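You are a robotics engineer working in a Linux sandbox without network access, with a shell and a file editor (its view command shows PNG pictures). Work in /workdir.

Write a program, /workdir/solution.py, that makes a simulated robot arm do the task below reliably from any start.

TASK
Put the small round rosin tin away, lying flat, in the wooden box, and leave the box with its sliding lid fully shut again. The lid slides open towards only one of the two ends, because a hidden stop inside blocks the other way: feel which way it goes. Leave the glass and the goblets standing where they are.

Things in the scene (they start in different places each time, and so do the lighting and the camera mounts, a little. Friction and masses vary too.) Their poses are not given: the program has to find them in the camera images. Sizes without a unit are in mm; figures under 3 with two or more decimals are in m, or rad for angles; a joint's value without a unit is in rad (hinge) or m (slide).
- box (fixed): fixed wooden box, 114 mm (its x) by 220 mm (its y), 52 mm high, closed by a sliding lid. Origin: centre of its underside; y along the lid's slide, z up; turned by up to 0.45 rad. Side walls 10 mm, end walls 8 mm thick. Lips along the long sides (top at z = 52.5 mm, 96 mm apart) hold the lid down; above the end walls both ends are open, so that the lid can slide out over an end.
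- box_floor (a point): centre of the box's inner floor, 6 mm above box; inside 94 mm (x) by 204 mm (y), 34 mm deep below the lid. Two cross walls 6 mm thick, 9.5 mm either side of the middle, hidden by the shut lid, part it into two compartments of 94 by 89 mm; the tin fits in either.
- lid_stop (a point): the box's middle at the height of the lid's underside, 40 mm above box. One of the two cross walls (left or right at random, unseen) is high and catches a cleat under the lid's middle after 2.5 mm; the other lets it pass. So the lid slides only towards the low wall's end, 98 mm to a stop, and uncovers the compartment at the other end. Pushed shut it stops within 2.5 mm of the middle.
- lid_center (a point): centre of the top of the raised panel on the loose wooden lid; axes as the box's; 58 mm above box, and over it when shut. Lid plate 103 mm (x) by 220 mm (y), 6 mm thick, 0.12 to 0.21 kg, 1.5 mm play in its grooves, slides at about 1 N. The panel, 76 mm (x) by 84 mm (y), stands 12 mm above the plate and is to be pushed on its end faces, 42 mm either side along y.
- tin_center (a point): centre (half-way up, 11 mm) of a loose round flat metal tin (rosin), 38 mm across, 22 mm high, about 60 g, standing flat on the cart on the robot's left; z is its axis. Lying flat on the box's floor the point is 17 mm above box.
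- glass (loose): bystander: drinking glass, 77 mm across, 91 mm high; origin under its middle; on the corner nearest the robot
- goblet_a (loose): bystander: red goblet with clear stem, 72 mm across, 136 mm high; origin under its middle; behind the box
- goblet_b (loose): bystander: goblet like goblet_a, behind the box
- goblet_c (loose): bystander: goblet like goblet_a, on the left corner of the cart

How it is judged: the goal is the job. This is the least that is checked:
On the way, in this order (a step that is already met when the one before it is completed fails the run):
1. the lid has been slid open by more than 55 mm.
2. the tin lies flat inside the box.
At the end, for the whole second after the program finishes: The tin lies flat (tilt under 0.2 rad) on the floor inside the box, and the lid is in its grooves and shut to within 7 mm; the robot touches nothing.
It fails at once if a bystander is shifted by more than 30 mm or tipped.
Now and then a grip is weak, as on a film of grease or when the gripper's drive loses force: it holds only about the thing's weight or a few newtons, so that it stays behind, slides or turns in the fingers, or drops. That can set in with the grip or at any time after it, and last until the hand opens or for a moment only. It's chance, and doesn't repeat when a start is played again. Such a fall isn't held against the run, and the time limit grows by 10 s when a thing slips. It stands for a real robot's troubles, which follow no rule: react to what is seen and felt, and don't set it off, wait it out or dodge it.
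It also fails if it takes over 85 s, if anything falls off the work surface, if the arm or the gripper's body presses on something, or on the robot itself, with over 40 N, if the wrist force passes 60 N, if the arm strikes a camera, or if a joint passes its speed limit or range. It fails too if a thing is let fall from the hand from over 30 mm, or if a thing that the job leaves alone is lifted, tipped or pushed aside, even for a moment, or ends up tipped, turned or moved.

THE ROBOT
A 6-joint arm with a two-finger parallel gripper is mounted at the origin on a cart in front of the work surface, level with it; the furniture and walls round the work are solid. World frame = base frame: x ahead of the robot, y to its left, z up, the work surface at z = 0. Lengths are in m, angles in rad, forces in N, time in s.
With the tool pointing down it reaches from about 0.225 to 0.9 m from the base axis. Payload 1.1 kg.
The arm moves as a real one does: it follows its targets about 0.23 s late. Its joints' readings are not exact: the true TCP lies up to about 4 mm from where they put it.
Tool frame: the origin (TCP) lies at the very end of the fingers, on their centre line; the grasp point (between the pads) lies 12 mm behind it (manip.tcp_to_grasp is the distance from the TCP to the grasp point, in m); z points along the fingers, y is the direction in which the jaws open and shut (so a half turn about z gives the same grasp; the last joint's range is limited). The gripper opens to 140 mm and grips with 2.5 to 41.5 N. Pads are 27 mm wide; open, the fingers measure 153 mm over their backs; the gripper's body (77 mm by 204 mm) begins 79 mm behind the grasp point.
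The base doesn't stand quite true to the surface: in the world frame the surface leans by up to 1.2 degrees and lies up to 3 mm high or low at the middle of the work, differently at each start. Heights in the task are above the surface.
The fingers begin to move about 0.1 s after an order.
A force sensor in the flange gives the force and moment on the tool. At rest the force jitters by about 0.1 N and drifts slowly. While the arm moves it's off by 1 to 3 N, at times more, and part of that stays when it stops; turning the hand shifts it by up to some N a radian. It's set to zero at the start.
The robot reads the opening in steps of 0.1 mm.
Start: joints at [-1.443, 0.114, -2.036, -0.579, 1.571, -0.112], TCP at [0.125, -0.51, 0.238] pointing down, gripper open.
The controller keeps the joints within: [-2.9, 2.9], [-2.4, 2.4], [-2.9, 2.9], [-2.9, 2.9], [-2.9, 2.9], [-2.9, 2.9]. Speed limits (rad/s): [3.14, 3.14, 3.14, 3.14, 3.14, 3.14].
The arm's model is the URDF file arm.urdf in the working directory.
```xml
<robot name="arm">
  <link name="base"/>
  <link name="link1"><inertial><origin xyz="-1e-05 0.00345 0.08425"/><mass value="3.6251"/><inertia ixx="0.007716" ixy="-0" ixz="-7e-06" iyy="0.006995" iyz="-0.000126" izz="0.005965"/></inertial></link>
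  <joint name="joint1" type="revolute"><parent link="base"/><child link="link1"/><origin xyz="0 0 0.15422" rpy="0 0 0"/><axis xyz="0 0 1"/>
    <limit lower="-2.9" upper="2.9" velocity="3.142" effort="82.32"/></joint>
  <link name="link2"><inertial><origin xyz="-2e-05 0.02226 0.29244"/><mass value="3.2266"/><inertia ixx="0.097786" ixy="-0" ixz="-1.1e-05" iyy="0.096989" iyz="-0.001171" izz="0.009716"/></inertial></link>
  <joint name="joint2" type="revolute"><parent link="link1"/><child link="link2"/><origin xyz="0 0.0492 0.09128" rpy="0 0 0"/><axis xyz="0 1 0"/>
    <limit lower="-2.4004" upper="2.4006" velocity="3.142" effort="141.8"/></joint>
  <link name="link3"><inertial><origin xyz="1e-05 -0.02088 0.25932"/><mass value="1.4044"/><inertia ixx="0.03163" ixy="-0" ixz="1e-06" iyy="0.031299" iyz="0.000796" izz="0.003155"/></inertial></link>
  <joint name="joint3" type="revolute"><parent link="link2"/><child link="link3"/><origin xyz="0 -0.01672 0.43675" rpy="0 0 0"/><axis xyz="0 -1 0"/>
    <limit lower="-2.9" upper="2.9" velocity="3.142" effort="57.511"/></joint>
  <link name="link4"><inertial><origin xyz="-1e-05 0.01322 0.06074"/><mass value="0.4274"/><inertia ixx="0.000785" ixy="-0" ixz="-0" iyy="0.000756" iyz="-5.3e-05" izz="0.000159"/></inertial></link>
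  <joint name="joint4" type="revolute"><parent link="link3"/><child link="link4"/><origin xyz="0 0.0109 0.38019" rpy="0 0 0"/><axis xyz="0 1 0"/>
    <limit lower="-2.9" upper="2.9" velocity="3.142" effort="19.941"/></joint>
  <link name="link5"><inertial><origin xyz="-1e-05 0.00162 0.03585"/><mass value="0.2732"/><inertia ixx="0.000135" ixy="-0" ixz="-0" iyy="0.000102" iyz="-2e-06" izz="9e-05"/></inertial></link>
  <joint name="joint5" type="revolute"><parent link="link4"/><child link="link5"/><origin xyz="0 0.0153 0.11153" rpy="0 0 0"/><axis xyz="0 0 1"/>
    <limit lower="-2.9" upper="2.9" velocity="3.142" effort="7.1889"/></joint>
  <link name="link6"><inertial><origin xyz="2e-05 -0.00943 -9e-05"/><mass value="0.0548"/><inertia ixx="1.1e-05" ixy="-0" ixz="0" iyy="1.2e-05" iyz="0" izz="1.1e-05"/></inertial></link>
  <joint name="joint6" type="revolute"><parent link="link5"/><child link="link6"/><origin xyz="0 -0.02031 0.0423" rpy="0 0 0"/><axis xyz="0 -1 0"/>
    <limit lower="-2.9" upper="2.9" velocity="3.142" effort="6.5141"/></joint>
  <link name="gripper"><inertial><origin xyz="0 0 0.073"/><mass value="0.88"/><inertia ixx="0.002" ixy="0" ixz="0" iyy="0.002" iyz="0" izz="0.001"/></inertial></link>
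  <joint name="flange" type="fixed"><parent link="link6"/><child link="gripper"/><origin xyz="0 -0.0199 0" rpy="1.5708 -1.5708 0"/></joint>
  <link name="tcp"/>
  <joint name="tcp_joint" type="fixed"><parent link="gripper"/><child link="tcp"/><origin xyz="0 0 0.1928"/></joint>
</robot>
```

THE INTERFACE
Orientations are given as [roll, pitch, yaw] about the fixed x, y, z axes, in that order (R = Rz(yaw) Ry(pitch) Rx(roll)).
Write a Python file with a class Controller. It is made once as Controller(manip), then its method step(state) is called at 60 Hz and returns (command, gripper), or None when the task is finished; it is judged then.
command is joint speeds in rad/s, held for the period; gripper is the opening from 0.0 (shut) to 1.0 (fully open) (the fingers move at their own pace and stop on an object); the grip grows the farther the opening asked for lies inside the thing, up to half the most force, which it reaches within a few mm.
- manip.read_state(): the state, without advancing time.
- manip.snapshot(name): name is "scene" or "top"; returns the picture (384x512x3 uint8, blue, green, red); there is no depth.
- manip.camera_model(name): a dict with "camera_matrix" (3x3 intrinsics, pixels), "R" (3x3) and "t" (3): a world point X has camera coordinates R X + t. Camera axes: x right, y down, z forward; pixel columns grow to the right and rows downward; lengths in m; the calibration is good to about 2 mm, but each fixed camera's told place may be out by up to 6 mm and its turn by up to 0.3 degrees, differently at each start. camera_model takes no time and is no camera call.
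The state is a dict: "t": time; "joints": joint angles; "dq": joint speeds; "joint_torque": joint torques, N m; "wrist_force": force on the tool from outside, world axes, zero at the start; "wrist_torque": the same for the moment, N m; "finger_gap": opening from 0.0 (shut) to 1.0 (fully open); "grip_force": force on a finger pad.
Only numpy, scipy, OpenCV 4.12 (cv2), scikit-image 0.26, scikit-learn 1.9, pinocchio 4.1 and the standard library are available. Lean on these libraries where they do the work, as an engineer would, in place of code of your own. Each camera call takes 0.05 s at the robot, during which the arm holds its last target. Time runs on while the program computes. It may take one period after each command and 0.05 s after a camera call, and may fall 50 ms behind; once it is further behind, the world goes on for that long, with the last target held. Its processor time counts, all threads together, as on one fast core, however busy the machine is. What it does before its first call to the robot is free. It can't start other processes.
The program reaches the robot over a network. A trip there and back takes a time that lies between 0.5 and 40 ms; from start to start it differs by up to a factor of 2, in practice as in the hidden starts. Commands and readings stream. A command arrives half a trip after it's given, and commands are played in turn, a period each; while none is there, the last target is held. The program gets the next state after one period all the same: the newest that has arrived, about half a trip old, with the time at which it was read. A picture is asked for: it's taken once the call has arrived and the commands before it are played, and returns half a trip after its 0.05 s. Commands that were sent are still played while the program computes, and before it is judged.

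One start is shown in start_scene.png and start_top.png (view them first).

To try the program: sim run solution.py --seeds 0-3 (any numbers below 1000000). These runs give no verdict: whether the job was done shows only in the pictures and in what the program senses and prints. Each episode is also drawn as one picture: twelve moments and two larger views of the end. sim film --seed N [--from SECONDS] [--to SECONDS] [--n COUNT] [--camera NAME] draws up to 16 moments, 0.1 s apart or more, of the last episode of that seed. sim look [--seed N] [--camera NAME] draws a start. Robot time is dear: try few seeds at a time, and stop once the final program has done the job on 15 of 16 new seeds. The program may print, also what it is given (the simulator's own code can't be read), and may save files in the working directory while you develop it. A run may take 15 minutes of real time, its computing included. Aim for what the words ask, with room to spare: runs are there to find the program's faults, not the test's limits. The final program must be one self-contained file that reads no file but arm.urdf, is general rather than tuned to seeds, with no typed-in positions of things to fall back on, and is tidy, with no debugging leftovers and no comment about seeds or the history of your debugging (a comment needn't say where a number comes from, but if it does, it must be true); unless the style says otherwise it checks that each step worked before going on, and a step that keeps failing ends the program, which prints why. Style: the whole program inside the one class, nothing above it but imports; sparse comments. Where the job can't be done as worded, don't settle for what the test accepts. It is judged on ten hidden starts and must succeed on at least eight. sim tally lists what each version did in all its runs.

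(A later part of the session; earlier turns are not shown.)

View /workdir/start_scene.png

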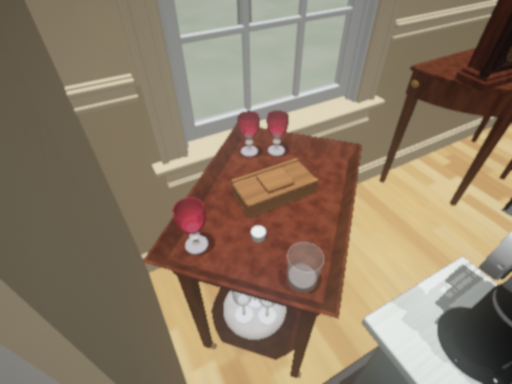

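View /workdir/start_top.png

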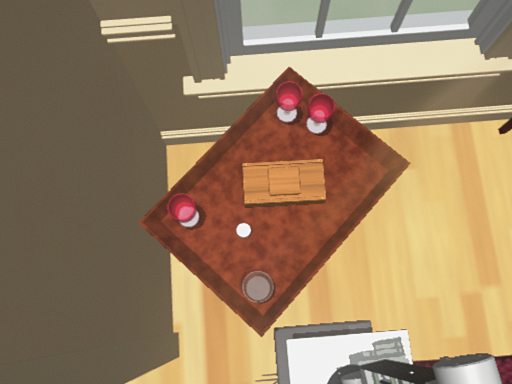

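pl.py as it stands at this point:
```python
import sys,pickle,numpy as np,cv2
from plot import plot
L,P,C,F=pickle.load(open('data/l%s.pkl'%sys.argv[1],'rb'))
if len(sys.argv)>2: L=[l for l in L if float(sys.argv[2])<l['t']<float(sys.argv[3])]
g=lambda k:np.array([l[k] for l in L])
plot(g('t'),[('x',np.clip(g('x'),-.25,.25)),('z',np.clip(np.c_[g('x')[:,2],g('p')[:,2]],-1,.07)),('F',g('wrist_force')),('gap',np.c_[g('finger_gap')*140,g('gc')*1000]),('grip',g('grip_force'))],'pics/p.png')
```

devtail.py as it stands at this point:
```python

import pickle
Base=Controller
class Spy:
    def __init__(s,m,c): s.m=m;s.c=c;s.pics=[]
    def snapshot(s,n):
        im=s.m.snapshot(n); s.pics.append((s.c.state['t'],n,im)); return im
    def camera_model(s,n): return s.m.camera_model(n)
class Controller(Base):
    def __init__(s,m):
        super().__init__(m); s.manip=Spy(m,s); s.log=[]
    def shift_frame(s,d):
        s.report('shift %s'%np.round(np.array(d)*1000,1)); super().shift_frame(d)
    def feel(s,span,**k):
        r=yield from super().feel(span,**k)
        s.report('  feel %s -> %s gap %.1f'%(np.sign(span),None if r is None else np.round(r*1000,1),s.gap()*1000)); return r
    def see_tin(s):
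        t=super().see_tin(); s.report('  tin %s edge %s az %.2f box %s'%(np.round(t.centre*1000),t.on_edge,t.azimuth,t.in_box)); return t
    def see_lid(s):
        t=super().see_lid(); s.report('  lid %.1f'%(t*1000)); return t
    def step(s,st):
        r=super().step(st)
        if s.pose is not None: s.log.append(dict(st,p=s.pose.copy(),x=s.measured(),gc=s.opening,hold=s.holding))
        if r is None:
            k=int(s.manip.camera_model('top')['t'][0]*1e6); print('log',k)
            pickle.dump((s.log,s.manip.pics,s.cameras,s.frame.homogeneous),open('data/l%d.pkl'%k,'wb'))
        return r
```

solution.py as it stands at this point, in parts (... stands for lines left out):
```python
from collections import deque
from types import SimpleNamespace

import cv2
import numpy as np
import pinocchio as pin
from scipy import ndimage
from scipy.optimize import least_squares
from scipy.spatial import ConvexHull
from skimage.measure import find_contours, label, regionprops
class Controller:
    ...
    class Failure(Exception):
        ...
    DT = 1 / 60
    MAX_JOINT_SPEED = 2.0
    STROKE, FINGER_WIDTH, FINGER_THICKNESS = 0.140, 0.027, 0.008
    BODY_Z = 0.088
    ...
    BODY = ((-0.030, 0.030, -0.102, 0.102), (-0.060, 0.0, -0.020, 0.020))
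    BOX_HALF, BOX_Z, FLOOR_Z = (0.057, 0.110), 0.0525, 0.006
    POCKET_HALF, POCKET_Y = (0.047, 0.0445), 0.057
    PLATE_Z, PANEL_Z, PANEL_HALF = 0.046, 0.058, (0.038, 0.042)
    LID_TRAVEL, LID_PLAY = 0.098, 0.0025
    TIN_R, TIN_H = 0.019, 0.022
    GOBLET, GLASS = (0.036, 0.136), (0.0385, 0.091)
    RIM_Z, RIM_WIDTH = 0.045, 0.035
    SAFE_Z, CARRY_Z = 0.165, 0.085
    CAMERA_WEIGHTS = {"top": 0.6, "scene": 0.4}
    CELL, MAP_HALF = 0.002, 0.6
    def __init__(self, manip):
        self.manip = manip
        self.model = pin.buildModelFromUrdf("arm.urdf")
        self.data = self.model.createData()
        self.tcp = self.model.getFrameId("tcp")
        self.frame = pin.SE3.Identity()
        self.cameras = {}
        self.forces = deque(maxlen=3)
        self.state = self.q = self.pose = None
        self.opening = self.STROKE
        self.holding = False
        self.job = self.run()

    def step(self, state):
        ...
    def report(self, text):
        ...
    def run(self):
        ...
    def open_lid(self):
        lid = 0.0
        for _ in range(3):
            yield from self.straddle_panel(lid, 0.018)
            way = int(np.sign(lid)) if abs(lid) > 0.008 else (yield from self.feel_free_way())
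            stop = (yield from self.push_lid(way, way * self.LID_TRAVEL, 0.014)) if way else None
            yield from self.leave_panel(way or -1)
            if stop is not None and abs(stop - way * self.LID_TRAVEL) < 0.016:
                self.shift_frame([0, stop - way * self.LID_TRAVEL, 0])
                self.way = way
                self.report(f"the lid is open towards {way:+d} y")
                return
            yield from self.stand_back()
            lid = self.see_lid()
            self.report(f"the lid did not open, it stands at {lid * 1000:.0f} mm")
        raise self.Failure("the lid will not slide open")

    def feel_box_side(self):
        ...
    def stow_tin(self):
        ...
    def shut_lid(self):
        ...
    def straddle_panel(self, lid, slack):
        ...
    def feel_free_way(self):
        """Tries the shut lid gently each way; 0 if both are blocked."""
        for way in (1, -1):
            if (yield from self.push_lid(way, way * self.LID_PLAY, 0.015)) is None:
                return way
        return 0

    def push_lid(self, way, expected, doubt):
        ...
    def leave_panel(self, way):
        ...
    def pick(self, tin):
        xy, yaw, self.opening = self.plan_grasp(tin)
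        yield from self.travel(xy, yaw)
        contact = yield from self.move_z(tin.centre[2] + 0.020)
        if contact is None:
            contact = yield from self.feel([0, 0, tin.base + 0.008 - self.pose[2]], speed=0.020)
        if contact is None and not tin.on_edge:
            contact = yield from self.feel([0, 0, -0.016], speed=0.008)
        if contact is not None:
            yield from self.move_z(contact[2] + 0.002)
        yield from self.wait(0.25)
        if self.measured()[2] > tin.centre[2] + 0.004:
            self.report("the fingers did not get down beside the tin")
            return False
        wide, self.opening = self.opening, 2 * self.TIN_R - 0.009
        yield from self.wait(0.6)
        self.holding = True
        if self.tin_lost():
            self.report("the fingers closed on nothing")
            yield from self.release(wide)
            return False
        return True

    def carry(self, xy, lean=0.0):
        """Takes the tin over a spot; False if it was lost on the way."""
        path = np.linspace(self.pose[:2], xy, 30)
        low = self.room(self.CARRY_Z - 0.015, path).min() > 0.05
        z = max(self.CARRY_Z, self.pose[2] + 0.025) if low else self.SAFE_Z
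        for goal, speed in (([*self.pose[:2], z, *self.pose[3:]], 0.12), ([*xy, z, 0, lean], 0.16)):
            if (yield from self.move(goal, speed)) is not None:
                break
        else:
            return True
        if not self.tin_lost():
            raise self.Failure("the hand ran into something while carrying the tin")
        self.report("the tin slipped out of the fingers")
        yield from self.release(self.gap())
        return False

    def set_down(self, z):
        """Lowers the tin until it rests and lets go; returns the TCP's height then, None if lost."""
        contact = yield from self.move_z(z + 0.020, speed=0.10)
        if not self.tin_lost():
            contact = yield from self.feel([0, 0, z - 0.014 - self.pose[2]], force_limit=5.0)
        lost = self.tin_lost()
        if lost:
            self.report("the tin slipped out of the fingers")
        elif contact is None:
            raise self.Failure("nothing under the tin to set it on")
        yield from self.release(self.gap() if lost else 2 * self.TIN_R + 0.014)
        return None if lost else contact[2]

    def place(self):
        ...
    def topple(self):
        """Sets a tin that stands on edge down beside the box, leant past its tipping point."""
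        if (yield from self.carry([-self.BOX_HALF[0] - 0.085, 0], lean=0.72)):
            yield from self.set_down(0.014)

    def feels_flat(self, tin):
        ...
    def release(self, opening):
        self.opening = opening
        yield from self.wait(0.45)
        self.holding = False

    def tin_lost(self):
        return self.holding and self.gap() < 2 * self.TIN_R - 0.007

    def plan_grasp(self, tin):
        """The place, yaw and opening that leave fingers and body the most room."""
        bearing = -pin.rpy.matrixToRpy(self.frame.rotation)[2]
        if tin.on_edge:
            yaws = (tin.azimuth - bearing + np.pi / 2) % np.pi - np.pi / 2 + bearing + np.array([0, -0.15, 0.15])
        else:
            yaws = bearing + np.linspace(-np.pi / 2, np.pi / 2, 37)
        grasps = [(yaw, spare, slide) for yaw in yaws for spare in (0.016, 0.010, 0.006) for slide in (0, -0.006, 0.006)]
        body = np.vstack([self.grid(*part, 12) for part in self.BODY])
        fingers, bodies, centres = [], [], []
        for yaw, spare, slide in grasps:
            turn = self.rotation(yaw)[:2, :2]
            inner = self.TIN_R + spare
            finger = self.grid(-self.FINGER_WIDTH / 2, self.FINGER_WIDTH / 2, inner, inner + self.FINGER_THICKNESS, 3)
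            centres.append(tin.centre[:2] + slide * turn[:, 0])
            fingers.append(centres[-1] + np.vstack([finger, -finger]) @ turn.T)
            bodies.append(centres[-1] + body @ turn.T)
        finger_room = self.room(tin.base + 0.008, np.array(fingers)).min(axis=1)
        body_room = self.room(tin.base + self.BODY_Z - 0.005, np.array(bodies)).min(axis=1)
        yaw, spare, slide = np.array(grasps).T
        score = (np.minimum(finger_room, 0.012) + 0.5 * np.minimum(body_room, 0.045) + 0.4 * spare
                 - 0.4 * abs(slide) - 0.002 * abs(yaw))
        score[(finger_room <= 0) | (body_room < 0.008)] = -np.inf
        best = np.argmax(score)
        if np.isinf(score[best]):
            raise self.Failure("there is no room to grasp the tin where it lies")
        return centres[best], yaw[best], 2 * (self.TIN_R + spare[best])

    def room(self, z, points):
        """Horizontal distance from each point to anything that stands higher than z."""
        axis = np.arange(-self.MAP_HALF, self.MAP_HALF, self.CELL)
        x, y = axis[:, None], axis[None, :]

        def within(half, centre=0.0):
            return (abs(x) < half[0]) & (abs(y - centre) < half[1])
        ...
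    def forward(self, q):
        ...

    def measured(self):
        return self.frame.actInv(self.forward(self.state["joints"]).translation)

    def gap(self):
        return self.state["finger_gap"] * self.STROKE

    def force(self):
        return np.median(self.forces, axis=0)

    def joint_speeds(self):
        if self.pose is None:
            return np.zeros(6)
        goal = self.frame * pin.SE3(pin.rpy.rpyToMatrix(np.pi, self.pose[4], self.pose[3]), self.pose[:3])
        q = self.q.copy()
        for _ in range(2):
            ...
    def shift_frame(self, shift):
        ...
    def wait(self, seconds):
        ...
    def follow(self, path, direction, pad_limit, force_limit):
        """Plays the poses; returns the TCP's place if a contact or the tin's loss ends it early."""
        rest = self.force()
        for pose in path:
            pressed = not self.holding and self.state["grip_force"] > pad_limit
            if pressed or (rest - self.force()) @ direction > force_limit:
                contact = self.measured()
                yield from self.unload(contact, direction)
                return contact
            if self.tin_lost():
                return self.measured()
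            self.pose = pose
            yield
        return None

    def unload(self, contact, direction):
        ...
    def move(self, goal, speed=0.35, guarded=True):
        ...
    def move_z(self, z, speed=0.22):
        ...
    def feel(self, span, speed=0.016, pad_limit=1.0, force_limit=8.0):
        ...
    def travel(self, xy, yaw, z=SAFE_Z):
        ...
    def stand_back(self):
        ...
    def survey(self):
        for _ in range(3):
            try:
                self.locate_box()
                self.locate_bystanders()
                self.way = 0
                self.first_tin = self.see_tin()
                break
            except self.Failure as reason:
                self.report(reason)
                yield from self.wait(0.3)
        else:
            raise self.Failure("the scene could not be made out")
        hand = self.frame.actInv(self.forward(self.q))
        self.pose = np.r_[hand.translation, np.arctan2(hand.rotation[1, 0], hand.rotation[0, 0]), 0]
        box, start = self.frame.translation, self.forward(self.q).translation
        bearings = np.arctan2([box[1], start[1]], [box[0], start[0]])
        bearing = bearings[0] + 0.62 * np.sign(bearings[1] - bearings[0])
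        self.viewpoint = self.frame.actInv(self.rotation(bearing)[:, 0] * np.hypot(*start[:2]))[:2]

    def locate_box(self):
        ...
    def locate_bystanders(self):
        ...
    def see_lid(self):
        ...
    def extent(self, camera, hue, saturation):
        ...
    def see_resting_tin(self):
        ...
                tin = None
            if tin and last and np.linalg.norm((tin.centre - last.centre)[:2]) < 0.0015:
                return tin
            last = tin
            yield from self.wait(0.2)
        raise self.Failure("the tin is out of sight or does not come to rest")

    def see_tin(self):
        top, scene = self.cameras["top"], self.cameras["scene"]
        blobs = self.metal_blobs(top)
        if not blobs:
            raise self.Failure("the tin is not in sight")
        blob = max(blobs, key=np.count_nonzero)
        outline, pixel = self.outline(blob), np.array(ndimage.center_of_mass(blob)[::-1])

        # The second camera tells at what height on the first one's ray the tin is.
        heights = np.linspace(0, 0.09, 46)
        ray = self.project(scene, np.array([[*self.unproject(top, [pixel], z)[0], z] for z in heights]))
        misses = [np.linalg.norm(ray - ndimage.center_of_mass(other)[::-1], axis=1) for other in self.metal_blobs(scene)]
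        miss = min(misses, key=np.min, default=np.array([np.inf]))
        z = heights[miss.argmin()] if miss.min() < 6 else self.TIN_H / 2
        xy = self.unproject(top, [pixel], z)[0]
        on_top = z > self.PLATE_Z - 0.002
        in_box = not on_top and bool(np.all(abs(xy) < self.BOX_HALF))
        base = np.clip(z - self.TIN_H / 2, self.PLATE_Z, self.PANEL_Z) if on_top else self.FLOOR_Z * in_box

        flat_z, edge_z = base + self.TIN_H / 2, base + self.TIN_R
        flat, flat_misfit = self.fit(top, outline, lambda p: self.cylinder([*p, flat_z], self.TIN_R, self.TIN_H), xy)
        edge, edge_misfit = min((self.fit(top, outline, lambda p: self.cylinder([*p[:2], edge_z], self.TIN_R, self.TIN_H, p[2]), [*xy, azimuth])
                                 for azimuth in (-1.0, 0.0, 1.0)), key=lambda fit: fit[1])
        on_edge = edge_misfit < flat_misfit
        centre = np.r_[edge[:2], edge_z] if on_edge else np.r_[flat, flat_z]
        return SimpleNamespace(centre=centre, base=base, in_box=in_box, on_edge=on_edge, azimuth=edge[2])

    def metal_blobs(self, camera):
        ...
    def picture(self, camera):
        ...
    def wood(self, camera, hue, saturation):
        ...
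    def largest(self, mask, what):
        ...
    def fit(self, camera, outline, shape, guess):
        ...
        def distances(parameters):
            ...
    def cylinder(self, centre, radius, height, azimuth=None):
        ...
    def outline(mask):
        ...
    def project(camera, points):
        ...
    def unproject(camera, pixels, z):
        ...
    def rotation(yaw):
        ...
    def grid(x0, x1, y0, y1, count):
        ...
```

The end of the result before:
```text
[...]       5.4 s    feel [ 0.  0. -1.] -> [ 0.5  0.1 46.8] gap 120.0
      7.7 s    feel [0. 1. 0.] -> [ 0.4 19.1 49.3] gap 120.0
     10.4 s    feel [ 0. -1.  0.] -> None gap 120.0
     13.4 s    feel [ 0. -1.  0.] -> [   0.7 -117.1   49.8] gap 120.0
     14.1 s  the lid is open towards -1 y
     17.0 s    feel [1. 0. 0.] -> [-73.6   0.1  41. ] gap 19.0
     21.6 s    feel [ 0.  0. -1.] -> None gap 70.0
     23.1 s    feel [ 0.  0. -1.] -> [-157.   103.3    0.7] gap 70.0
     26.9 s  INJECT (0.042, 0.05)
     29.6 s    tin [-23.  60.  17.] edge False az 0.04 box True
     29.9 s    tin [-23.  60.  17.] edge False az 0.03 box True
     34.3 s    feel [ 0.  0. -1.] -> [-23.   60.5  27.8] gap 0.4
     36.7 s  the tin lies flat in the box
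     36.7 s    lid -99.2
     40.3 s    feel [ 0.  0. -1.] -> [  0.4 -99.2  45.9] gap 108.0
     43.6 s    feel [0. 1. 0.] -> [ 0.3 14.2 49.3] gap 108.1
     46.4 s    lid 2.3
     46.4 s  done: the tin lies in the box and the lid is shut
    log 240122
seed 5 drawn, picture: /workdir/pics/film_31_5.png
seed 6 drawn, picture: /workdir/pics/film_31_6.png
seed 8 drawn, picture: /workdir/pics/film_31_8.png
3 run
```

```bash
cd /workdir; sim film --seed 6 --from 29 --to 43 --n 12; python3 pl.py 167245; sim tally
```

View /workdir/pics/p.png

```text
picture: /workdir/pics/part_0_6.png
version 1, grab.py: 2 runs, on seeds 0-1; peak wrist force 0 N, highest fall 0 mm, largest shift of a thing to be left alone 0 mm
version 2, grab.py: 16 runs, on seeds 0-15; peak wrist force 0 N, highest fall 0 mm, largest shift of a thing to be left alone 0 mm
version 3, exp1.py: 1 runs, on seeds 0; peak wrist force 19 N, highest fall 0 mm, largest shift of a thing to be left alone 0 mm
version 4, dev.py: 3 runs, on seeds 0-2; peak wrist force 26 N, highest fall 0 mm, largest shift of a thing to be left alone 0 mm
version 5, dev.py: 2 runs, on seeds 3-4; peak wrist force 18 N, highest fall 19 mm, largest shift of a thing to be left alone 0 mm
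version 6, dev.py: 4 runs, on seeds 5-8; peak wrist force 14 N, highest fall 25 mm, largest shift of a thing to be left alone 0 mm
version 7, dev.py: 3 runs, on seeds 5-6,8; peak wrist force 19 N, highest fall 20 mm, largest shift of a thing to be left alone 0 mm
The program as it stands hasn't run.
```

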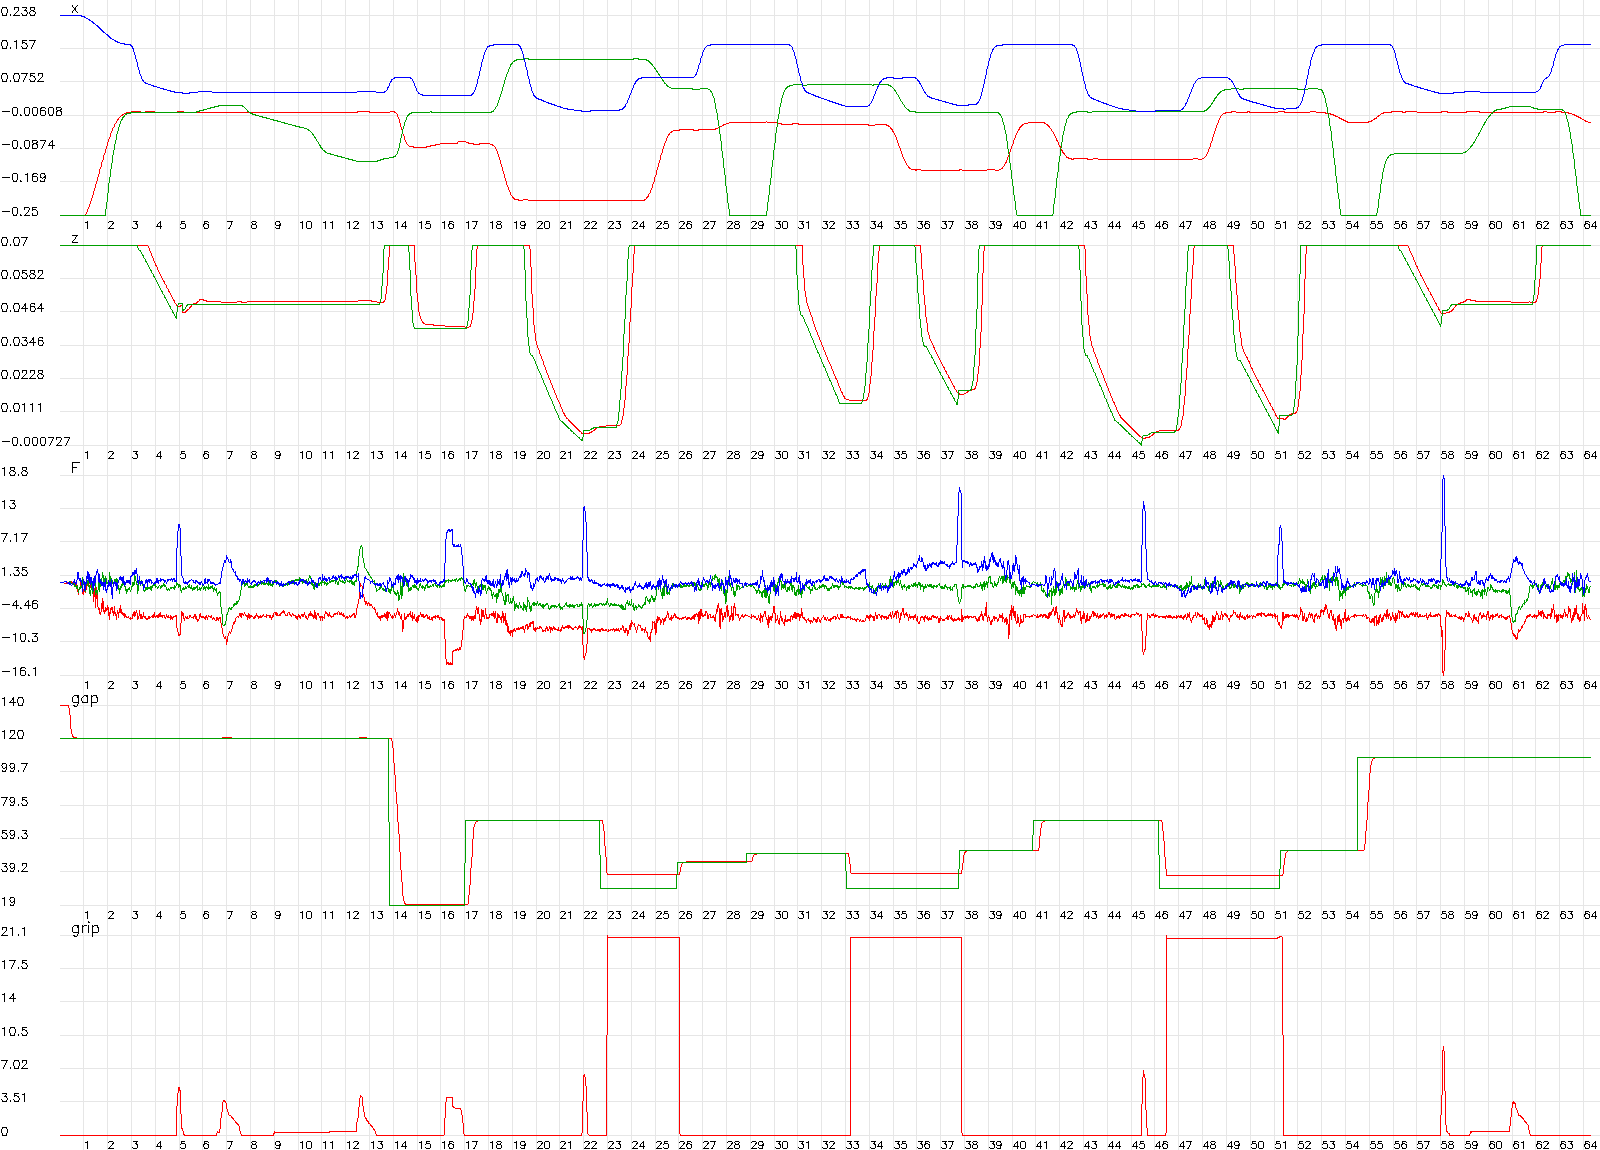

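```bash
cd /workdir; python3 - <<'E'
s=open('solution.py').read()
def rep(a,b):
    global s
    assert s.count(a)==1,(a,s.count(a)); s=s.replace(a,b)
rep('''        rest = self.force()
        for pose in path:
            pressed = not self.holding and self.state["grip_force"] > pad_limit
            if pressed or (rest - self.force()) @ direction > force_limit:''','''        # The wrist's reading drifts as the hand turns, so only its recent rise counts.
        recent = deque(maxlen=30)
        for pose in path:
            recent.append(np.median(self.forces, axis=0))
            pressed = not self.holding and self.state["grip_force"] > pad_limit
            if pressed or (recent[0] - recent[-1]) @ direction > force_limit:''')
rep('''    def force(self):
        return np.median(self.forces, axis=0)

''','')
rep('''                break
            yield

    def move(''','''                break
            self.pose[:3] -= direction * 0.006 * self.DT
            yield

    def move(''')
rep("        self.holding = False\n        self.job","        self.holding = 0.0  # the width of what is gripped\n        self.job")
rep("        yield from self.wait(0.45)\n        self.holding = False","        yield from self.wait(0.45)\n        self.holding = 0.0")
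rep("return self.holding and self.gap() < 2 * self.TIN_R - 0.007","return self.gap() < self.holding - 0.007")
rep("xy, yaw, self.opening = self.plan_grasp(tin)","xy, yaw, width, self.opening = self.plan_grasp(tin)")
rep("wide, self.opening = self.opening, 2 * self.TIN_R - 0.009","wide, self.opening = self.opening, width - 0.009")
rep("self.holding = True","self.holding = width")
rep("self.gap() if lost else 2 * self.TIN_R + 0.014","self.gap() if lost else self.holding + 0.014")
rep('''        """Sets a tin that stands on edge down beside the box, leant past its tipping point."""
        if (yield from self.carry([-self.BOX_HALF[0] - 0.085, 0], lean=0.72)):
''','''        """Sets a tin that stands on edge down beside the box.

        Held by its rim it is leant past its tipping point; held by its faces it only gains room.
        """
        lean = 0.72 if self.holding > self.TIN_H else 0.0
        if (yield from self.carry([-self.BOX_HALF[0] - 0.085, 0], lean)):
''')
a=s.index("    def plan_grasp"); b=s.index("    def room")
s=s[:a]+'''    def plan_grasp(self, tin):
        """The place, yaw, width and opening that leave fingers and body the most room."""
        ahead = -pin.rpy.matrixToRpy(self.frame.rotation)[2]
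        if tin.on_edge:
            choices = [(width, [(yaw - ahead + np.pi / 2) % np.pi - np.pi / 2 + ahead])
                       for width, yaw in ((2 * self.TIN_R, tin.azimuth), (self.TIN_H, tin.azimuth + np.pi / 2))]
        else:
            choices = [(2 * self.TIN_R, ahead + np.linspace(-np.pi / 2, np.pi / 2, 37))]
        body = np.vstack([self.grid(*part, 12) for part in self.BODY])
        for width, yaws in choices:
            grasps = list(product(yaws, (0.016, 0.010, 0.006, 0.004), (0, -0.006, 0.006)))
            fingers, bodies, centres = [], [], []
            for yaw, spare, slide in grasps:
                turn, inner = self.rotation(yaw)[:2, :2], width / 2 + spare
                finger = self.grid(-self.FINGER_WIDTH / 2, self.FINGER_WIDTH / 2, inner, inner + self.FINGER_THICKNESS, 3)
                centres.append(tin.centre[:2] + slide * turn[:, 0])
                fingers.append(centres[-1] + np.vstack([finger, -finger]) @ turn.T)
                bodies.append(centres[-1] + body @ turn.T)
            finger_room = self.room(tin.base + 0.008, np.array(fingers)).min(axis=1)
            body_room = self.room(tin.base + self.BODY_Z - 0.005, np.array(bodies)).min(axis=1)
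            yaw, spare, slide = np.array(grasps).T
            score = (np.minimum(finger_room, 0.012) + 0.5 * np.minimum(body_room, 0.045)
                     + 0.4 * spare - 0.4 * abs(slide) - 0.002 * abs(yaw))
            fits = (finger_room > 0) & (body_room > 0.008)
            if fits.any():
                best = np.argmax(np.where(fits, score, -np.inf))
                return centres[best], yaw[best], width, width + 2 * spare[best]
        raise self.Failure("there is no room to grasp the tin where it lies")

'''+s[b:]
rep("from types import","from itertools import product\nfrom types import")
open('solution.py','w').write(s)
E
cat solution.py devtail.py > dev.py; sim run dev.py --seeds 9-14 | grep -v -e 'None gap' -e drawn
```

```text
seed 9: ran (42.64 s, 0.12 s of it while the program computed)
  peaks (forces smoothed over 0.04 s; joint_speed as a share of its limit): {'wrist_N': 16.38, 'joint_speed': 0.44}
  printed:
      0.0 s    tin [-181.  128.   11.] edge False az 0.03 box False
      5.3 s    feel [ 0.  0. -1.] -> [ 0.3  0.  46.8] gap 120.0
      5.3 s  shift [0.  0.  0.8]
      7.1 s    feel [0. 1. 0.] -> [ 0.2 14.3 49. ] gap 120.0
     12.8 s    feel [ 0. -1.  0.] -> [   0.5 -121.8   49.4] gap 120.0
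     13.6 s  shift [ 0.  -5.8  0. ]
     13.6 s  the lid is open towards -1 y
     16.4 s    feel [1. 0. 0.] -> [-72.8   0.1  40.6] gap 19.0
     16.4 s  shift [-2.3  0.   0. ]
     22.3 s    feel [ 0.  0. -1.] -> [-181.   128.1    0.8] gap 70.0
     28.3 s    feel [ 0.  0. -1.] -> [ 0.7 57.2  7.2] gap 37.2
     31.3 s    tin [ 2. 56. 17.] edge False az -0.04 box True
     31.6 s    tin [ 2. 56. 17.] edge False az -0.03 box True
     31.6 s  the tin lies flat in the box
     31.6 s    lid -99.1
     35.4 s    feel [ 0.  0. -1.] -> [  0.3 -99.1  46.3] gap 108.0
     35.4 s  shift [0.  0.  0.3]
     38.5 s    feel [0. 1. 0.] -> [ 0.1 14.1 49. ] gap 108.0
     41.2 s    lid 1.4
     41.2 s  done: the tin lies in the box and the lid is shut
    log 184745
seed 10: ran (40.62 s, 0.14 s of it while the program computed)
  peaks (forces smoothed over 0.04 s; joint_speed as a share of its limit): {'wrist_N': 14.2, 'joint_speed': 0.43}
  printed:
      0.0 s    tin [-210.   66.   11.] edge False az 0.15 box False
      5.3 s    feel [ 0.  0. -1.] -> [ 0.9  0.4 46.7] gap 120.0
      5.3 s  shift [0.  0.  0.7]
     10.4 s    feel [0. 1. 0.] -> [  0.7 110.7  49.4] gap 120.0
     11.1 s  shift [ 0.  -5.3  0. ]
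     11.1 s  the lid is open towards +1 y
     14.3 s    feel [1. 0. 0.] -> [-69.2   0.5  41. ] gap 19.0
     14.3 s  shift [1.3 0.  0. ]
     20.1 s    feel [ 0.  0. -1.] -> [-209.3   66.8    3.8] gap 70.0
     26.1 s    feel [ 0.  0. -1.] -> [  1.4 -56.6  11.5] gap 37.0
     28.8 s    tin [  4. -56.  17.] edge False az 0.01 box True
     29.1 s    tin [  4. -56.  17.] edge False az 0.01 box True
     29.1 s  the tin lies flat in the box
     29.1 s    lid 97.0
     33.4 s    feel [ 0.  0. -1.] -> [ 0.8 97.5 46.2] gap 108.0
     33.4 s  shift [0.  0.  0.2]
     36.5 s    feel [ 0. -1.  0.] -> [  0.8 -14.2  49.8] gap 108.0
     39.2 s    lid -3.1
     39.2 s  done: the tin lies in the box and the lid is shut
    log 240030
seed 11: ran (43.77 s, 0.13 s of it while the program computed)
  peaks (forces smoothed over 0.04 s; joint_speed as a share of its limit): {'wrist_N': 22.31, 'joint_speed': 0.46}
  printed:
      0.0 s    tin [-197.   94.   11.] edge False az 0.41 box False
      5.3 s    feel [ 0.  0. -1.] -> [ 0.2  0.1 45.5] gap 120.0
      5.3 s  shift [ 0.   0.  -0.5]
      7.6 s    feel [0. 1. 0.] -> [ 0.3 21.4 48.9] gap 120.0
     12.9 s    feel [ 0. -1.  0.] -> [   0.4 -114.7   49.4] gap 120.0
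     13.6 s  shift [0.  1.3 0. ]
     13.6 s  the lid is open towards -1 y
     17.4 s    feel [1. 0. 0.] -> [-62.9   0.1  40.6] gap 19.0
     17.4 s  shift [7.6 0.  0. ]
     23.7 s    feel [ 0.  0. -1.] -> [-197.2   94.3   -1.9] gap 70.0
     29.7 s    feel [ 0.  0. -1.] -> [ 0.6 57.4  8.3] gap 37.0
     32.6 s    tin [ 1. 60. 17.] edge False az 0.01 box True
     32.9 s    tin [ 1. 60. 17.] edge False az 0.01 box True
     32.9 s  the tin lies flat in the box
     32.9 s    lid -97.2
     36.6 s    feel [ 0.  0. -1.] -> [  0.3 -97.2  46. ] gap 108.0
     36.6 s  shift [0. 0. 0.]
     39.7 s    feel [0. 1. 0.] -> [ 0.2 14.  48.9] gap 108.1
     42.4 s    lid 3.2
     42.4 s  done: the tin lies in the box and the lid is shut
    log 199257
seed 12: ran (40.45 s, 0.07 s of it while the program computed)
  peaks (forces smoothed over 0.04 s; joint_speed as a share of its limit): {'wrist_N': 13.28, 'joint_speed': 0.46}
  printed:
      0.0 s    tin [-153.   46.   11.] edge False az 0.31 box False
      5.1 s    feel [ 0.  0. -1.] -> [ 0.3  0.1 49.9] gap 120.0
      5.1 s  shift [0.  0.  3.9]
     10.3 s    feel [0. 1. 0.] -> [  0.2 112.3  48.9] gap 120.0
     11.0 s  shift [ 0.  -3.7  0. ]
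     11.0 s  the lid is open towards +1 y
     14.0 s    feel [1. 0. 0.] -> [-72.    0.1  40.6] gap 19.0
     14.0 s  shift [-1.5  0.   0. ]
     20.2 s    feel [ 0.  0. -1.] -> [-152.9   46.4   -2.2] gap 70.0
     26.1 s    feel [ 0.  0. -1.] -> [  0.7 -56.7   8.7] gap 37.0
     28.7 s    tin [  2. -56.  17.] edge False az -0.02 box True
     29.0 s    tin [  2. -56.  17.] edge False az -0.02 box True
     29.0 s  the tin lies flat in the box
     29.0 s    lid 98.5
     33.3 s    feel [ 0.  0. -1.] -> [ 0.3 98.6 45.6] gap 108.0
     33.3 s  shift [ 0.   0.  -0.4]
     36.4 s    feel [ 0. -1.  0.] -> [  0.3 -14.   49.3] gap 108.0
     39.1 s    lid -2.5
     39.1 s  done: the tin lies in the box and the lid is shut
    log 190754
seed 13: ran (40.22 s, 0.12 s of it while the program computed)
  peaks (forces smoothed over 0.04 s; joint_speed as a share of its limit): {'wrist_N': 13.82, 'joint_speed': 0.45}
  printed:
      0.0 s    tin [-234.   70.   11.] edge False az 0.27 box False
      5.4 s    feel [ 0.  0. -1.] -> [ 0.4  0.2 46. ] gap 120.0
      5.4 s  shift [ 0.  0. -0.]
     10.5 s    feel [0. 1. 0.] -> [  0.3 111.3  49.4] gap 120.0
     11.2 s  shift [ 0.  -4.7  0. ]
     11.2 s  the lid is open towards +1 y
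     14.2 s    feel [1. 0. 0.] -> [-71.7   0.2  41. ] gap 19.0
     14.2 s  shift [-1.2  0.   0. ]
     19.3 s    feel [ 0.  0. -1.] -> [-233.4   70.6    3.2] gap 69.9
     25.7 s    feel [ 0.  0. -1.] -> [  0.7 -56.7   8.4] gap 37.0
     28.4 s    tin [  3. -57.  17.] edge False az 0.14 box True
     28.7 s    tin [  3. -57.  17.] edge False az 0.14 box True
     28.7 s  the tin lies flat in the box
     28.7 s    lid 97.7
     33.0 s    feel [ 0.  0. -1.] -> [ 0.3 97.9 46.2] gap 108.0
     33.0 s  shift [0.  0.  0.2]
     36.1 s    feel [ 0. -1.  0.] -> [  0.3 -14.2  49.8] gap 108.0
     38.8 s    lid -2.9
     38.8 s  done: the tin lies in the box and the lid is shut
    log 188164
seed 14: ran (54.33 s, 0.14 s of it while the program computed)
  peaks (forces smoothed over 0.04 s; joint_speed as a share of its limit): {'wrist_N': 17.53, 'joint_speed': 0.44}
  printed:
      0.0 s    tin [-181.  177.   11.] edge False az 0.07 box False
      5.1 s    feel [ 0.  0. -1.] -> [ 1.1  0.1 49. ] gap 120.0
      5.1 s  shift [0. 0. 3.]
      6.8 s    feel [0. 1. 0.] -> [ 1.3 11.  50.2] gap 120.0
     12.6 s    feel [ 0. -1.  0.] -> [   1.3 -124.9   50.1] gap 120.0
     13.4 s  shift [ 0. -9.  0.]
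     13.4 s  the lid is open towards -1 y
     16.4 s    feel [1. 0. 0.] -> [-70.9   0.2  41.3] gap 19.0
     16.4 s  shift [-0.4  0.   0. ]
     22.9 s    feel [ 0.  0. -1.] -> [-180.3  177.    -2.9] gap 69.9
     24.6 s  the tin slipped out of the fingers
     27.6 s    tin [-184.  177.   11.] edge False az 0.13 box False
     27.9 s    tin [-184.  177.   11.] edge False az 0.13 box False
     27.9 s  the tin is at [-0.184  0.177  0.011], not stowed
     33.8 s    feel [ 0.  0. -1.] -> [-183.5  177.3   -2.9] gap 69.9
     40.0 s    feel [ 0.  0. -1.] -> [ 1.7 57.4  8.4] gap 37.2
     43.0 s    tin [ 3. 57. 17.] edge False az -0.15 box True
     43.3 s    tin [ 3. 57. 17.] edge False az -0.15 box True
     43.3 s  the tin lies flat in the box
     43.3 s    lid -98.4
     47.0 s    feel [ 0.  0. -1.] -> [  1.1 -98.5  46.1] gap 108.0
     47.0 s  shift [0.  0.  0.1]
     50.1 s    feel [0. 1. 0.] -> [ 0.9 13.9 49.8] gap 108.0
     52.9 s    lid 2.5
     52.9 s  done: the tin lies in the box and the lid is shut
    log 211826
6 run
```

```bash
cd /workdir; python3 pl.py 211826 20 42; sim film --seed 14 --from 20 --to 27 --n 8 --camera top; sim tally | tail -3
```

View /workdir/pics/p.png

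```text
picture: /workdir/pics/part_1_14.png
version 7, dev.py: 3 runs, on seeds 5-6,8; peak wrist force 19 N, highest fall 20 mm, largest shift of a thing to be left alone 0 mm
version 8, dev.py: 6 runs, on seeds 9-14; peak wrist force 22 N, highest fall 0 mm, largest shift of a thing to be left alone 0 mm
The program as it stands hasn't run.
```

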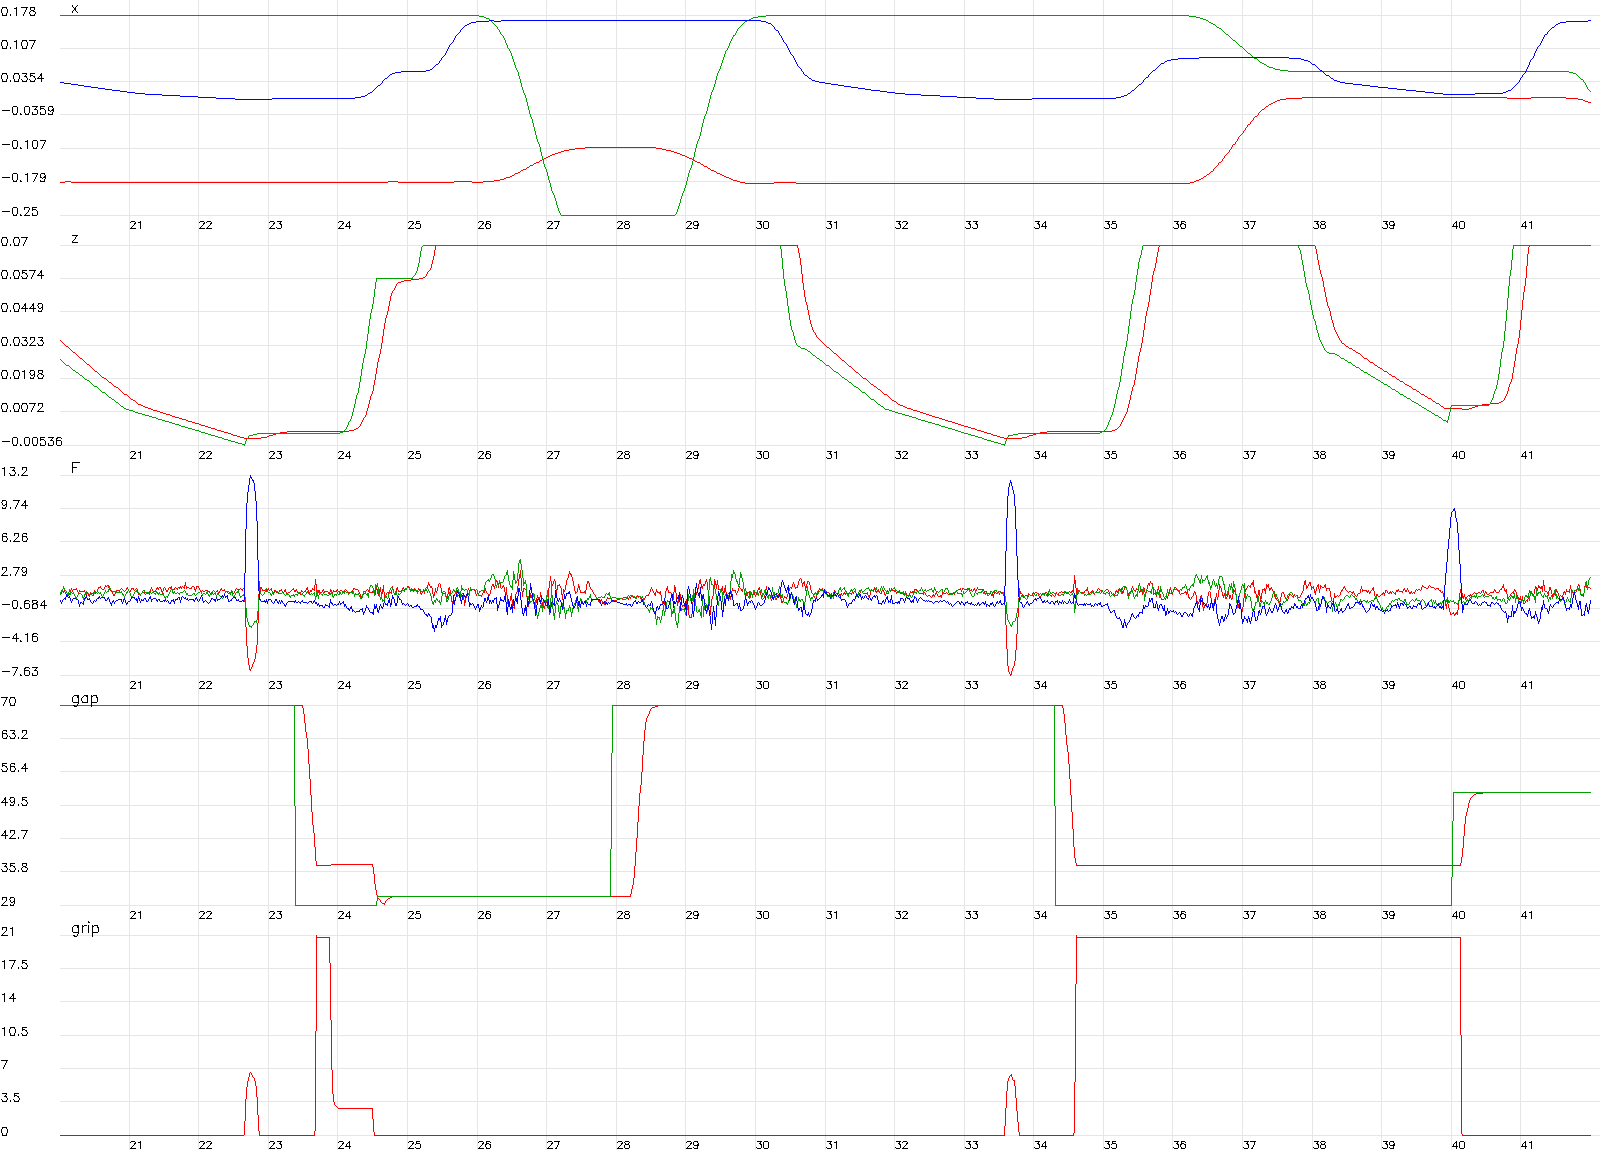

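```bash
cd /workdir; python3 - <<'E'
s=open('solution.py').read()
def rep(a,b):
    global s
    assert s.count(a)==1,(a,s.count(a)); s=s.replace(a,b)
rep("straddle_panel(lid, 0.018)","straddle_panel(lid, 0.021)")
rep("way * self.LID_TRAVEL, 0.014)","way * self.LID_TRAVEL, 0.017)")
rep("self.LID_TRAVEL) < 0.016","self.LID_TRAVEL) < 0.020")
rep("way * self.LID_PLAY, 0.015)","way * self.LID_PLAY, 0.018)")
rep("bearings[0] + 0.62","bearings[0] + 0.70")
a=s.index("        wide, self.opening ="); b=s.index("    def carry")
s=s[:a]+'''        wide = self.opening
        for _ in range(2):
            self.opening = width - 0.009
            yield from self.wait(0.6)
            if self.state["grip_force"] > 8.0:
                self.holding = width
                return True
            self.report(f"no firm grip: {self.state['grip_force']:.1f} N at {self.gap() * 1000:.0f} mm")
            yield from self.release(wide)
        return False

'''+s[b:]
rep('''        if not self.tin_lost():
            raise self.Failure("the hand ran into something while carrying the tin")
        self.report("the tin slipped out of the fingers")
        yield from self.release(self.gap())
        return False
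''','''        if self.still_holding():
            raise self.Failure("the hand ran into something while carrying the tin")
        return False
''')
a=s.index("        contact = yield from self.move_z(z + 0.020"); b=s.index("    def place")
s=s[:a]+'''        yield from self.move_z(z + 0.020, speed=0.10)
        contact = yield from self.feel([0, 0, z - 0.014 - self.pose[2]], force_limit=5.0)
        if not self.still_holding():
            return None
        if contact is None:
            raise self.Failure("nothing under the tin to set it on")
        yield from self.release(self.holding + 0.014)
        return contact[2]

'''+s[b:]
rep('''        return self.gap() < self.holding - 0.007
''','''        return self.gap() < self.holding - 0.007 and self.state["grip_force"] < 0.1

    def still_holding(self):
        if self.tin_lost():
            self.report("the tin slipped out of the fingers")
            self.holding = 0.0
        return self.holding > 0
''')
a=s.index("    def see_tin(self)"); b=s.index("        # The second camera")
s=s[:a]+'''    def see_tin(self):
        blobs = {name: self.metal_blobs(camera) for name, camera in self.cameras.items()}
        tin = min((self.fit_tin(blob, blobs["scene"]) for blob in blobs["top"]), key=lambda tin: tin.misfit, default=None)
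        if tin is None or tin.misfit > 2.5:
            raise self.Failure("the tin is not in sight")
        return tin

    def fit_tin(self, blob, scene_blobs):
        top, scene = self.cameras["top"], self.cameras["scene"]
        outline, pixel = self.outline(blob), np.array(ndimage.center_of_mass(blob)[::-1])

'''+s[b:]
rep("for other in self.metal_blobs(scene)]","for other in scene_blobs]")
rep("on_edge=on_edge, azimuth=edge[2])","on_edge=on_edge, azimuth=edge[2],\n                               misfit=min(flat_misfit, edge_misfit))")
open('solution.py','w').write(s)
E
sed -i "s/box %s'%(np.round(t.centre\*1000),t.on_edge,t.azimuth,t.in_box)/box %s fit %.2f'%(np.round(t.centre*1000),t.on_edge,t.azimuth,t.in_box,t.misfit)/" devtail.py
cat solution.py devtail.py inj2.py > dev.py; printf 'XS={219802:(-.041,.075),167245:(-.043,.057),254018:(0,.0975),240122:(0.01,.017),188106:(-.057,.04)}\n' >> dev.py
sed -i 's/for width, yaws in choices:/for width, yaws in (choices[::-1] if tin.in_box else choices):/' dev.py
sim run dev.py --seeds 5,6,8,15 | grep -v -e shift -e 'None gap' -e drawn
```

```text
seed 5: ran (48.13 s, 0.07 s of it while the program computed)
  peaks (forces smoothed over 0.04 s; joint_speed as a share of its limit): {'wrist_N': 13.7, 'joint_speed': 0.45}
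  printed:
      0.0 s    tin [-208.   73.   11.] edge False az 0.64 box False fit 0.29
      5.4 s    feel [ 0.  0. -1.] -> [ 0.3  0.2 45.6] gap 126.0
      7.6 s    feel [0. 1. 0.] -> [ 0.4 19.3 49.3] gap 126.0
     13.7 s    feel [ 0. -1.  0.] -> [   0.5 -123.2   49.8] gap 126.0
     14.4 s  the lid is open towards -1 y
     17.6 s    feel [1. 0. 0.] -> [-69.8   0.2  41. ] gap 19.0
     23.0 s    feel [ 0.  0. -1.] -> [-208.2   73.     2.1] gap 69.9
     26.6 s  INJECT (-0.041, 0.075)
     29.4 s    tin [26. 71. 17.] edge False az 0.64 box True fit 0.30
     29.7 s    tin [26. 71. 17.] edge False az 0.71 box True fit 0.32
     34.3 s    feel [ 0.  0. -1.] -> [25.4 70.9 28.1] gap 0.4
     36.9 s  the tin lies flat in the box
     36.9 s    lid -97.4
     40.7 s    feel [ 0.  0. -1.] -> [  0.5 -97.2  44.2] gap 108.0
     43.8 s    feel [0. 1. 0.] -> [ 0.4 14.5 49.4] gap 108.0
     46.7 s    lid 1.6
     46.7 s  done: the tin lies in the box and the lid is shut
    log 219802
seed 6: ran (85.77 s, 0.3 s of it while the program computed)
  peaks (forces smoothed over 0.04 s; joint_speed as a share of its limit): {'wrist_N': 19.39, 'joint_speed': 0.44}
  printed:
      0.0 s    tin [-220.  125.   11.] edge False az 0.77 box False fit 0.36
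      5.1 s    feel [ 0.  0. -1.] -> [ 1.   0.4 48.5] gap 126.0
      7.4 s    feel [0. 1. 0.] -> [ 1.1 20.  49.8] gap 126.0
     13.5 s    feel [ 0. -1.  0.] -> [   1.5 -122.1   50.3] gap 126.0
     14.2 s  the lid is open towards -1 y
     16.9 s    feel [1. 0. 0.] -> [-74.7   0.4  41.4] gap 19.0
     22.4 s    feel [ 0.  0. -1.] -> [-215.   130.     3.3] gap 70.0
     26.2 s  INJECT (-0.043, 0.057)
     28.9 s    tin [-22.  67.  25.] edge True az 0.13 box True fit 0.37
     29.2 s    tin [-22.  67.  25.] edge True az 0.13 box True fit 0.39
     29.2 s  the tin is at [-0.022  0.067  0.025], on edge
     40.8 s    feel [ 0.  0. -1.] -> [-140.5    0.6   10.9] gap 22.0
     43.7 s    tin [-139.    0.   19.] edge True az -1.54 box False fit 0.44
     44.0 s    tin [-139.    0.   19.] edge True az -1.54 box False fit 0.44
     44.0 s  the tin is at [-0.139  0.     0.019], on edge
     49.6 s  no firm grip: 2.3 N at 37 mm
     56.3 s    feel [ 0.  0. -1.] -> [-140.8    0.4   13.2] gap 37.0
     59.2 s    tin [-119.    2.   11.] edge False az 0.20 box False fit 0.36
     59.5 s    tin [-119.    2.   11.] edge False az 0.19 box False fit 0.33
     59.5 s  the tin is at [-0.119  0.002  0.011], not stowed
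     64.4 s    feel [ 0.  0. -1.] -> [-117.6    2.2    1.8] gap 70.0
     65.5 s  no firm grip: 2.2 N at 37 mm
     71.1 s    feel [ 0.  0. -1.] -> [ 1.3 57.6  8.9] gap 37.0
     74.1 s    tin [ 1. 57. 17.] edge False az 0.40 box True fit 0.28
     74.4 s    tin [ 1. 57. 17.] edge False az 0.40 box True fit 0.28
     74.4 s  the tin lies flat in the box
     74.4 s    lid -99.9
     78.3 s    feel [ 0.  0. -1.] -> [  1.2 -99.7  45.8] gap 108.0
     81.4 s    feel [0. 1. 0.] -> [ 1.  14.1 49.8] gap 108.0
     84.3 s    lid 1.5
     84.3 s  done: the tin lies in the box and the lid is shut
    log 167245
seed 8: ran (48.21 s, 0.13 s of it while the program computed)
  peaks (forces smoothed over 0.04 s; joint_speed as a share of its limit): {'wrist_N': 15.05, 'joint_speed': 0.46}
  printed:
      0.0 s    tin [-157.  103.   11.] edge False az 0.09 box False fit 0.40
      5.3 s    feel [ 0.  0. -1.] -> [ 0.5  0.1 46.8] gap 126.0
      7.7 s    feel [0. 1. 0.] -> [ 0.4 22.1 49.3] gap 126.0
     13.7 s    feel [ 0. -1.  0.] -> [   0.7 -120.2   49.8] gap 126.0
     14.4 s  the lid is open towards -1 y
     17.2 s    feel [1. 0. 0.] -> [-73.6   0.1  41. ] gap 19.0
     23.2 s    feel [ 0.  0. -1.] -> [-157.   103.3    0.7] gap 70.0
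     27.0 s  INJECT (0.01, 0.017)
     29.6 s    tin [ 3. 80. 17.] edge False az 0.45 box True fit 0.37
     29.9 s    tin [ 3. 80. 17.] edge False az -0.15 box True fit 0.36
     34.5 s    feel [ 0.  0. -1.] -> [ 2.9 79.7 27.6] gap 0.4
     37.1 s  the tin lies flat in the box
     37.1 s    lid -99.1
     40.8 s    feel [ 0.  0. -1.] -> [  0.4 -99.1  45.9] gap 108.0
     43.9 s    feel [0. 1. 0.] -> [ 0.2 14.1 49.3] gap 108.0
     46.8 s    lid 2.3
     46.8 s  done: the tin lies in the box and the lid is shut
    log 240122
seed 15: ran (56.12 s, 0.19 s of it while the program computed)
  peaks (forces smoothed over 0.04 s; joint_speed as a share of its limit): {'wrist_N': 16.05, 'joint_speed': 0.45}
  printed:
      0.0 s    tin [-218.   38.   11.] edge False az 0.45 box False fit 0.31
      5.5 s    feel [ 0.  0. -1.] -> [ 1.   0.7 44.3] gap 126.0
      7.7 s    feel [0. 1. 0.] -> [ 1.  20.7 49.8] gap 126.0
     13.8 s    feel [ 0. -1.  0.] -> [   1.2 -121.8   50.3] gap 126.0
     14.5 s  the lid is open towards -1 y
     18.1 s    feel [1. 0. 0.] -> [-64.5   0.6  41.4] gap 19.0
     23.4 s    feel [ 0.  0. -1.] -> [-217.8   38.7    1.1] gap 69.9
     27.0 s  INJECT (-0.057, 0.04)
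     29.7 s    tin [-205.   13.   11.] edge False az 0.52 box False fit 0.33
     30.0 s    tin [-205.   13.   11.] edge False az 0.52 box False fit 0.33
     30.0 s  the tin is at [-0.205  0.013  0.011], not stowed
     35.3 s    feel [ 0.  0. -1.] -> [-205.    13.5    0.6] gap 69.9
     41.3 s    feel [ 0.  0. -1.] -> [ 1.4 58.   9.3] gap 37.0
     44.4 s    tin [ 2. 60. 17.] edge False az 0.95 box True fit 0.41
     44.7 s    tin [ 2. 60. 17.] edge False az 0.97 box True fit 0.41
     44.7 s  the tin lies flat in the box
     44.7 s    lid -97.5
     48.7 s    feel [ 0.  0. -1.] -> [  1.1 -97.   44.3] gap 108.0
     51.8 s    feel [0. 1. 0.] -> [ 1.  14.6 49.9] gap 108.0
     54.7 s    lid 3.1
     54.7 s  done: the tin lies in the box and the lid is shut
    log 188106
4 run
```

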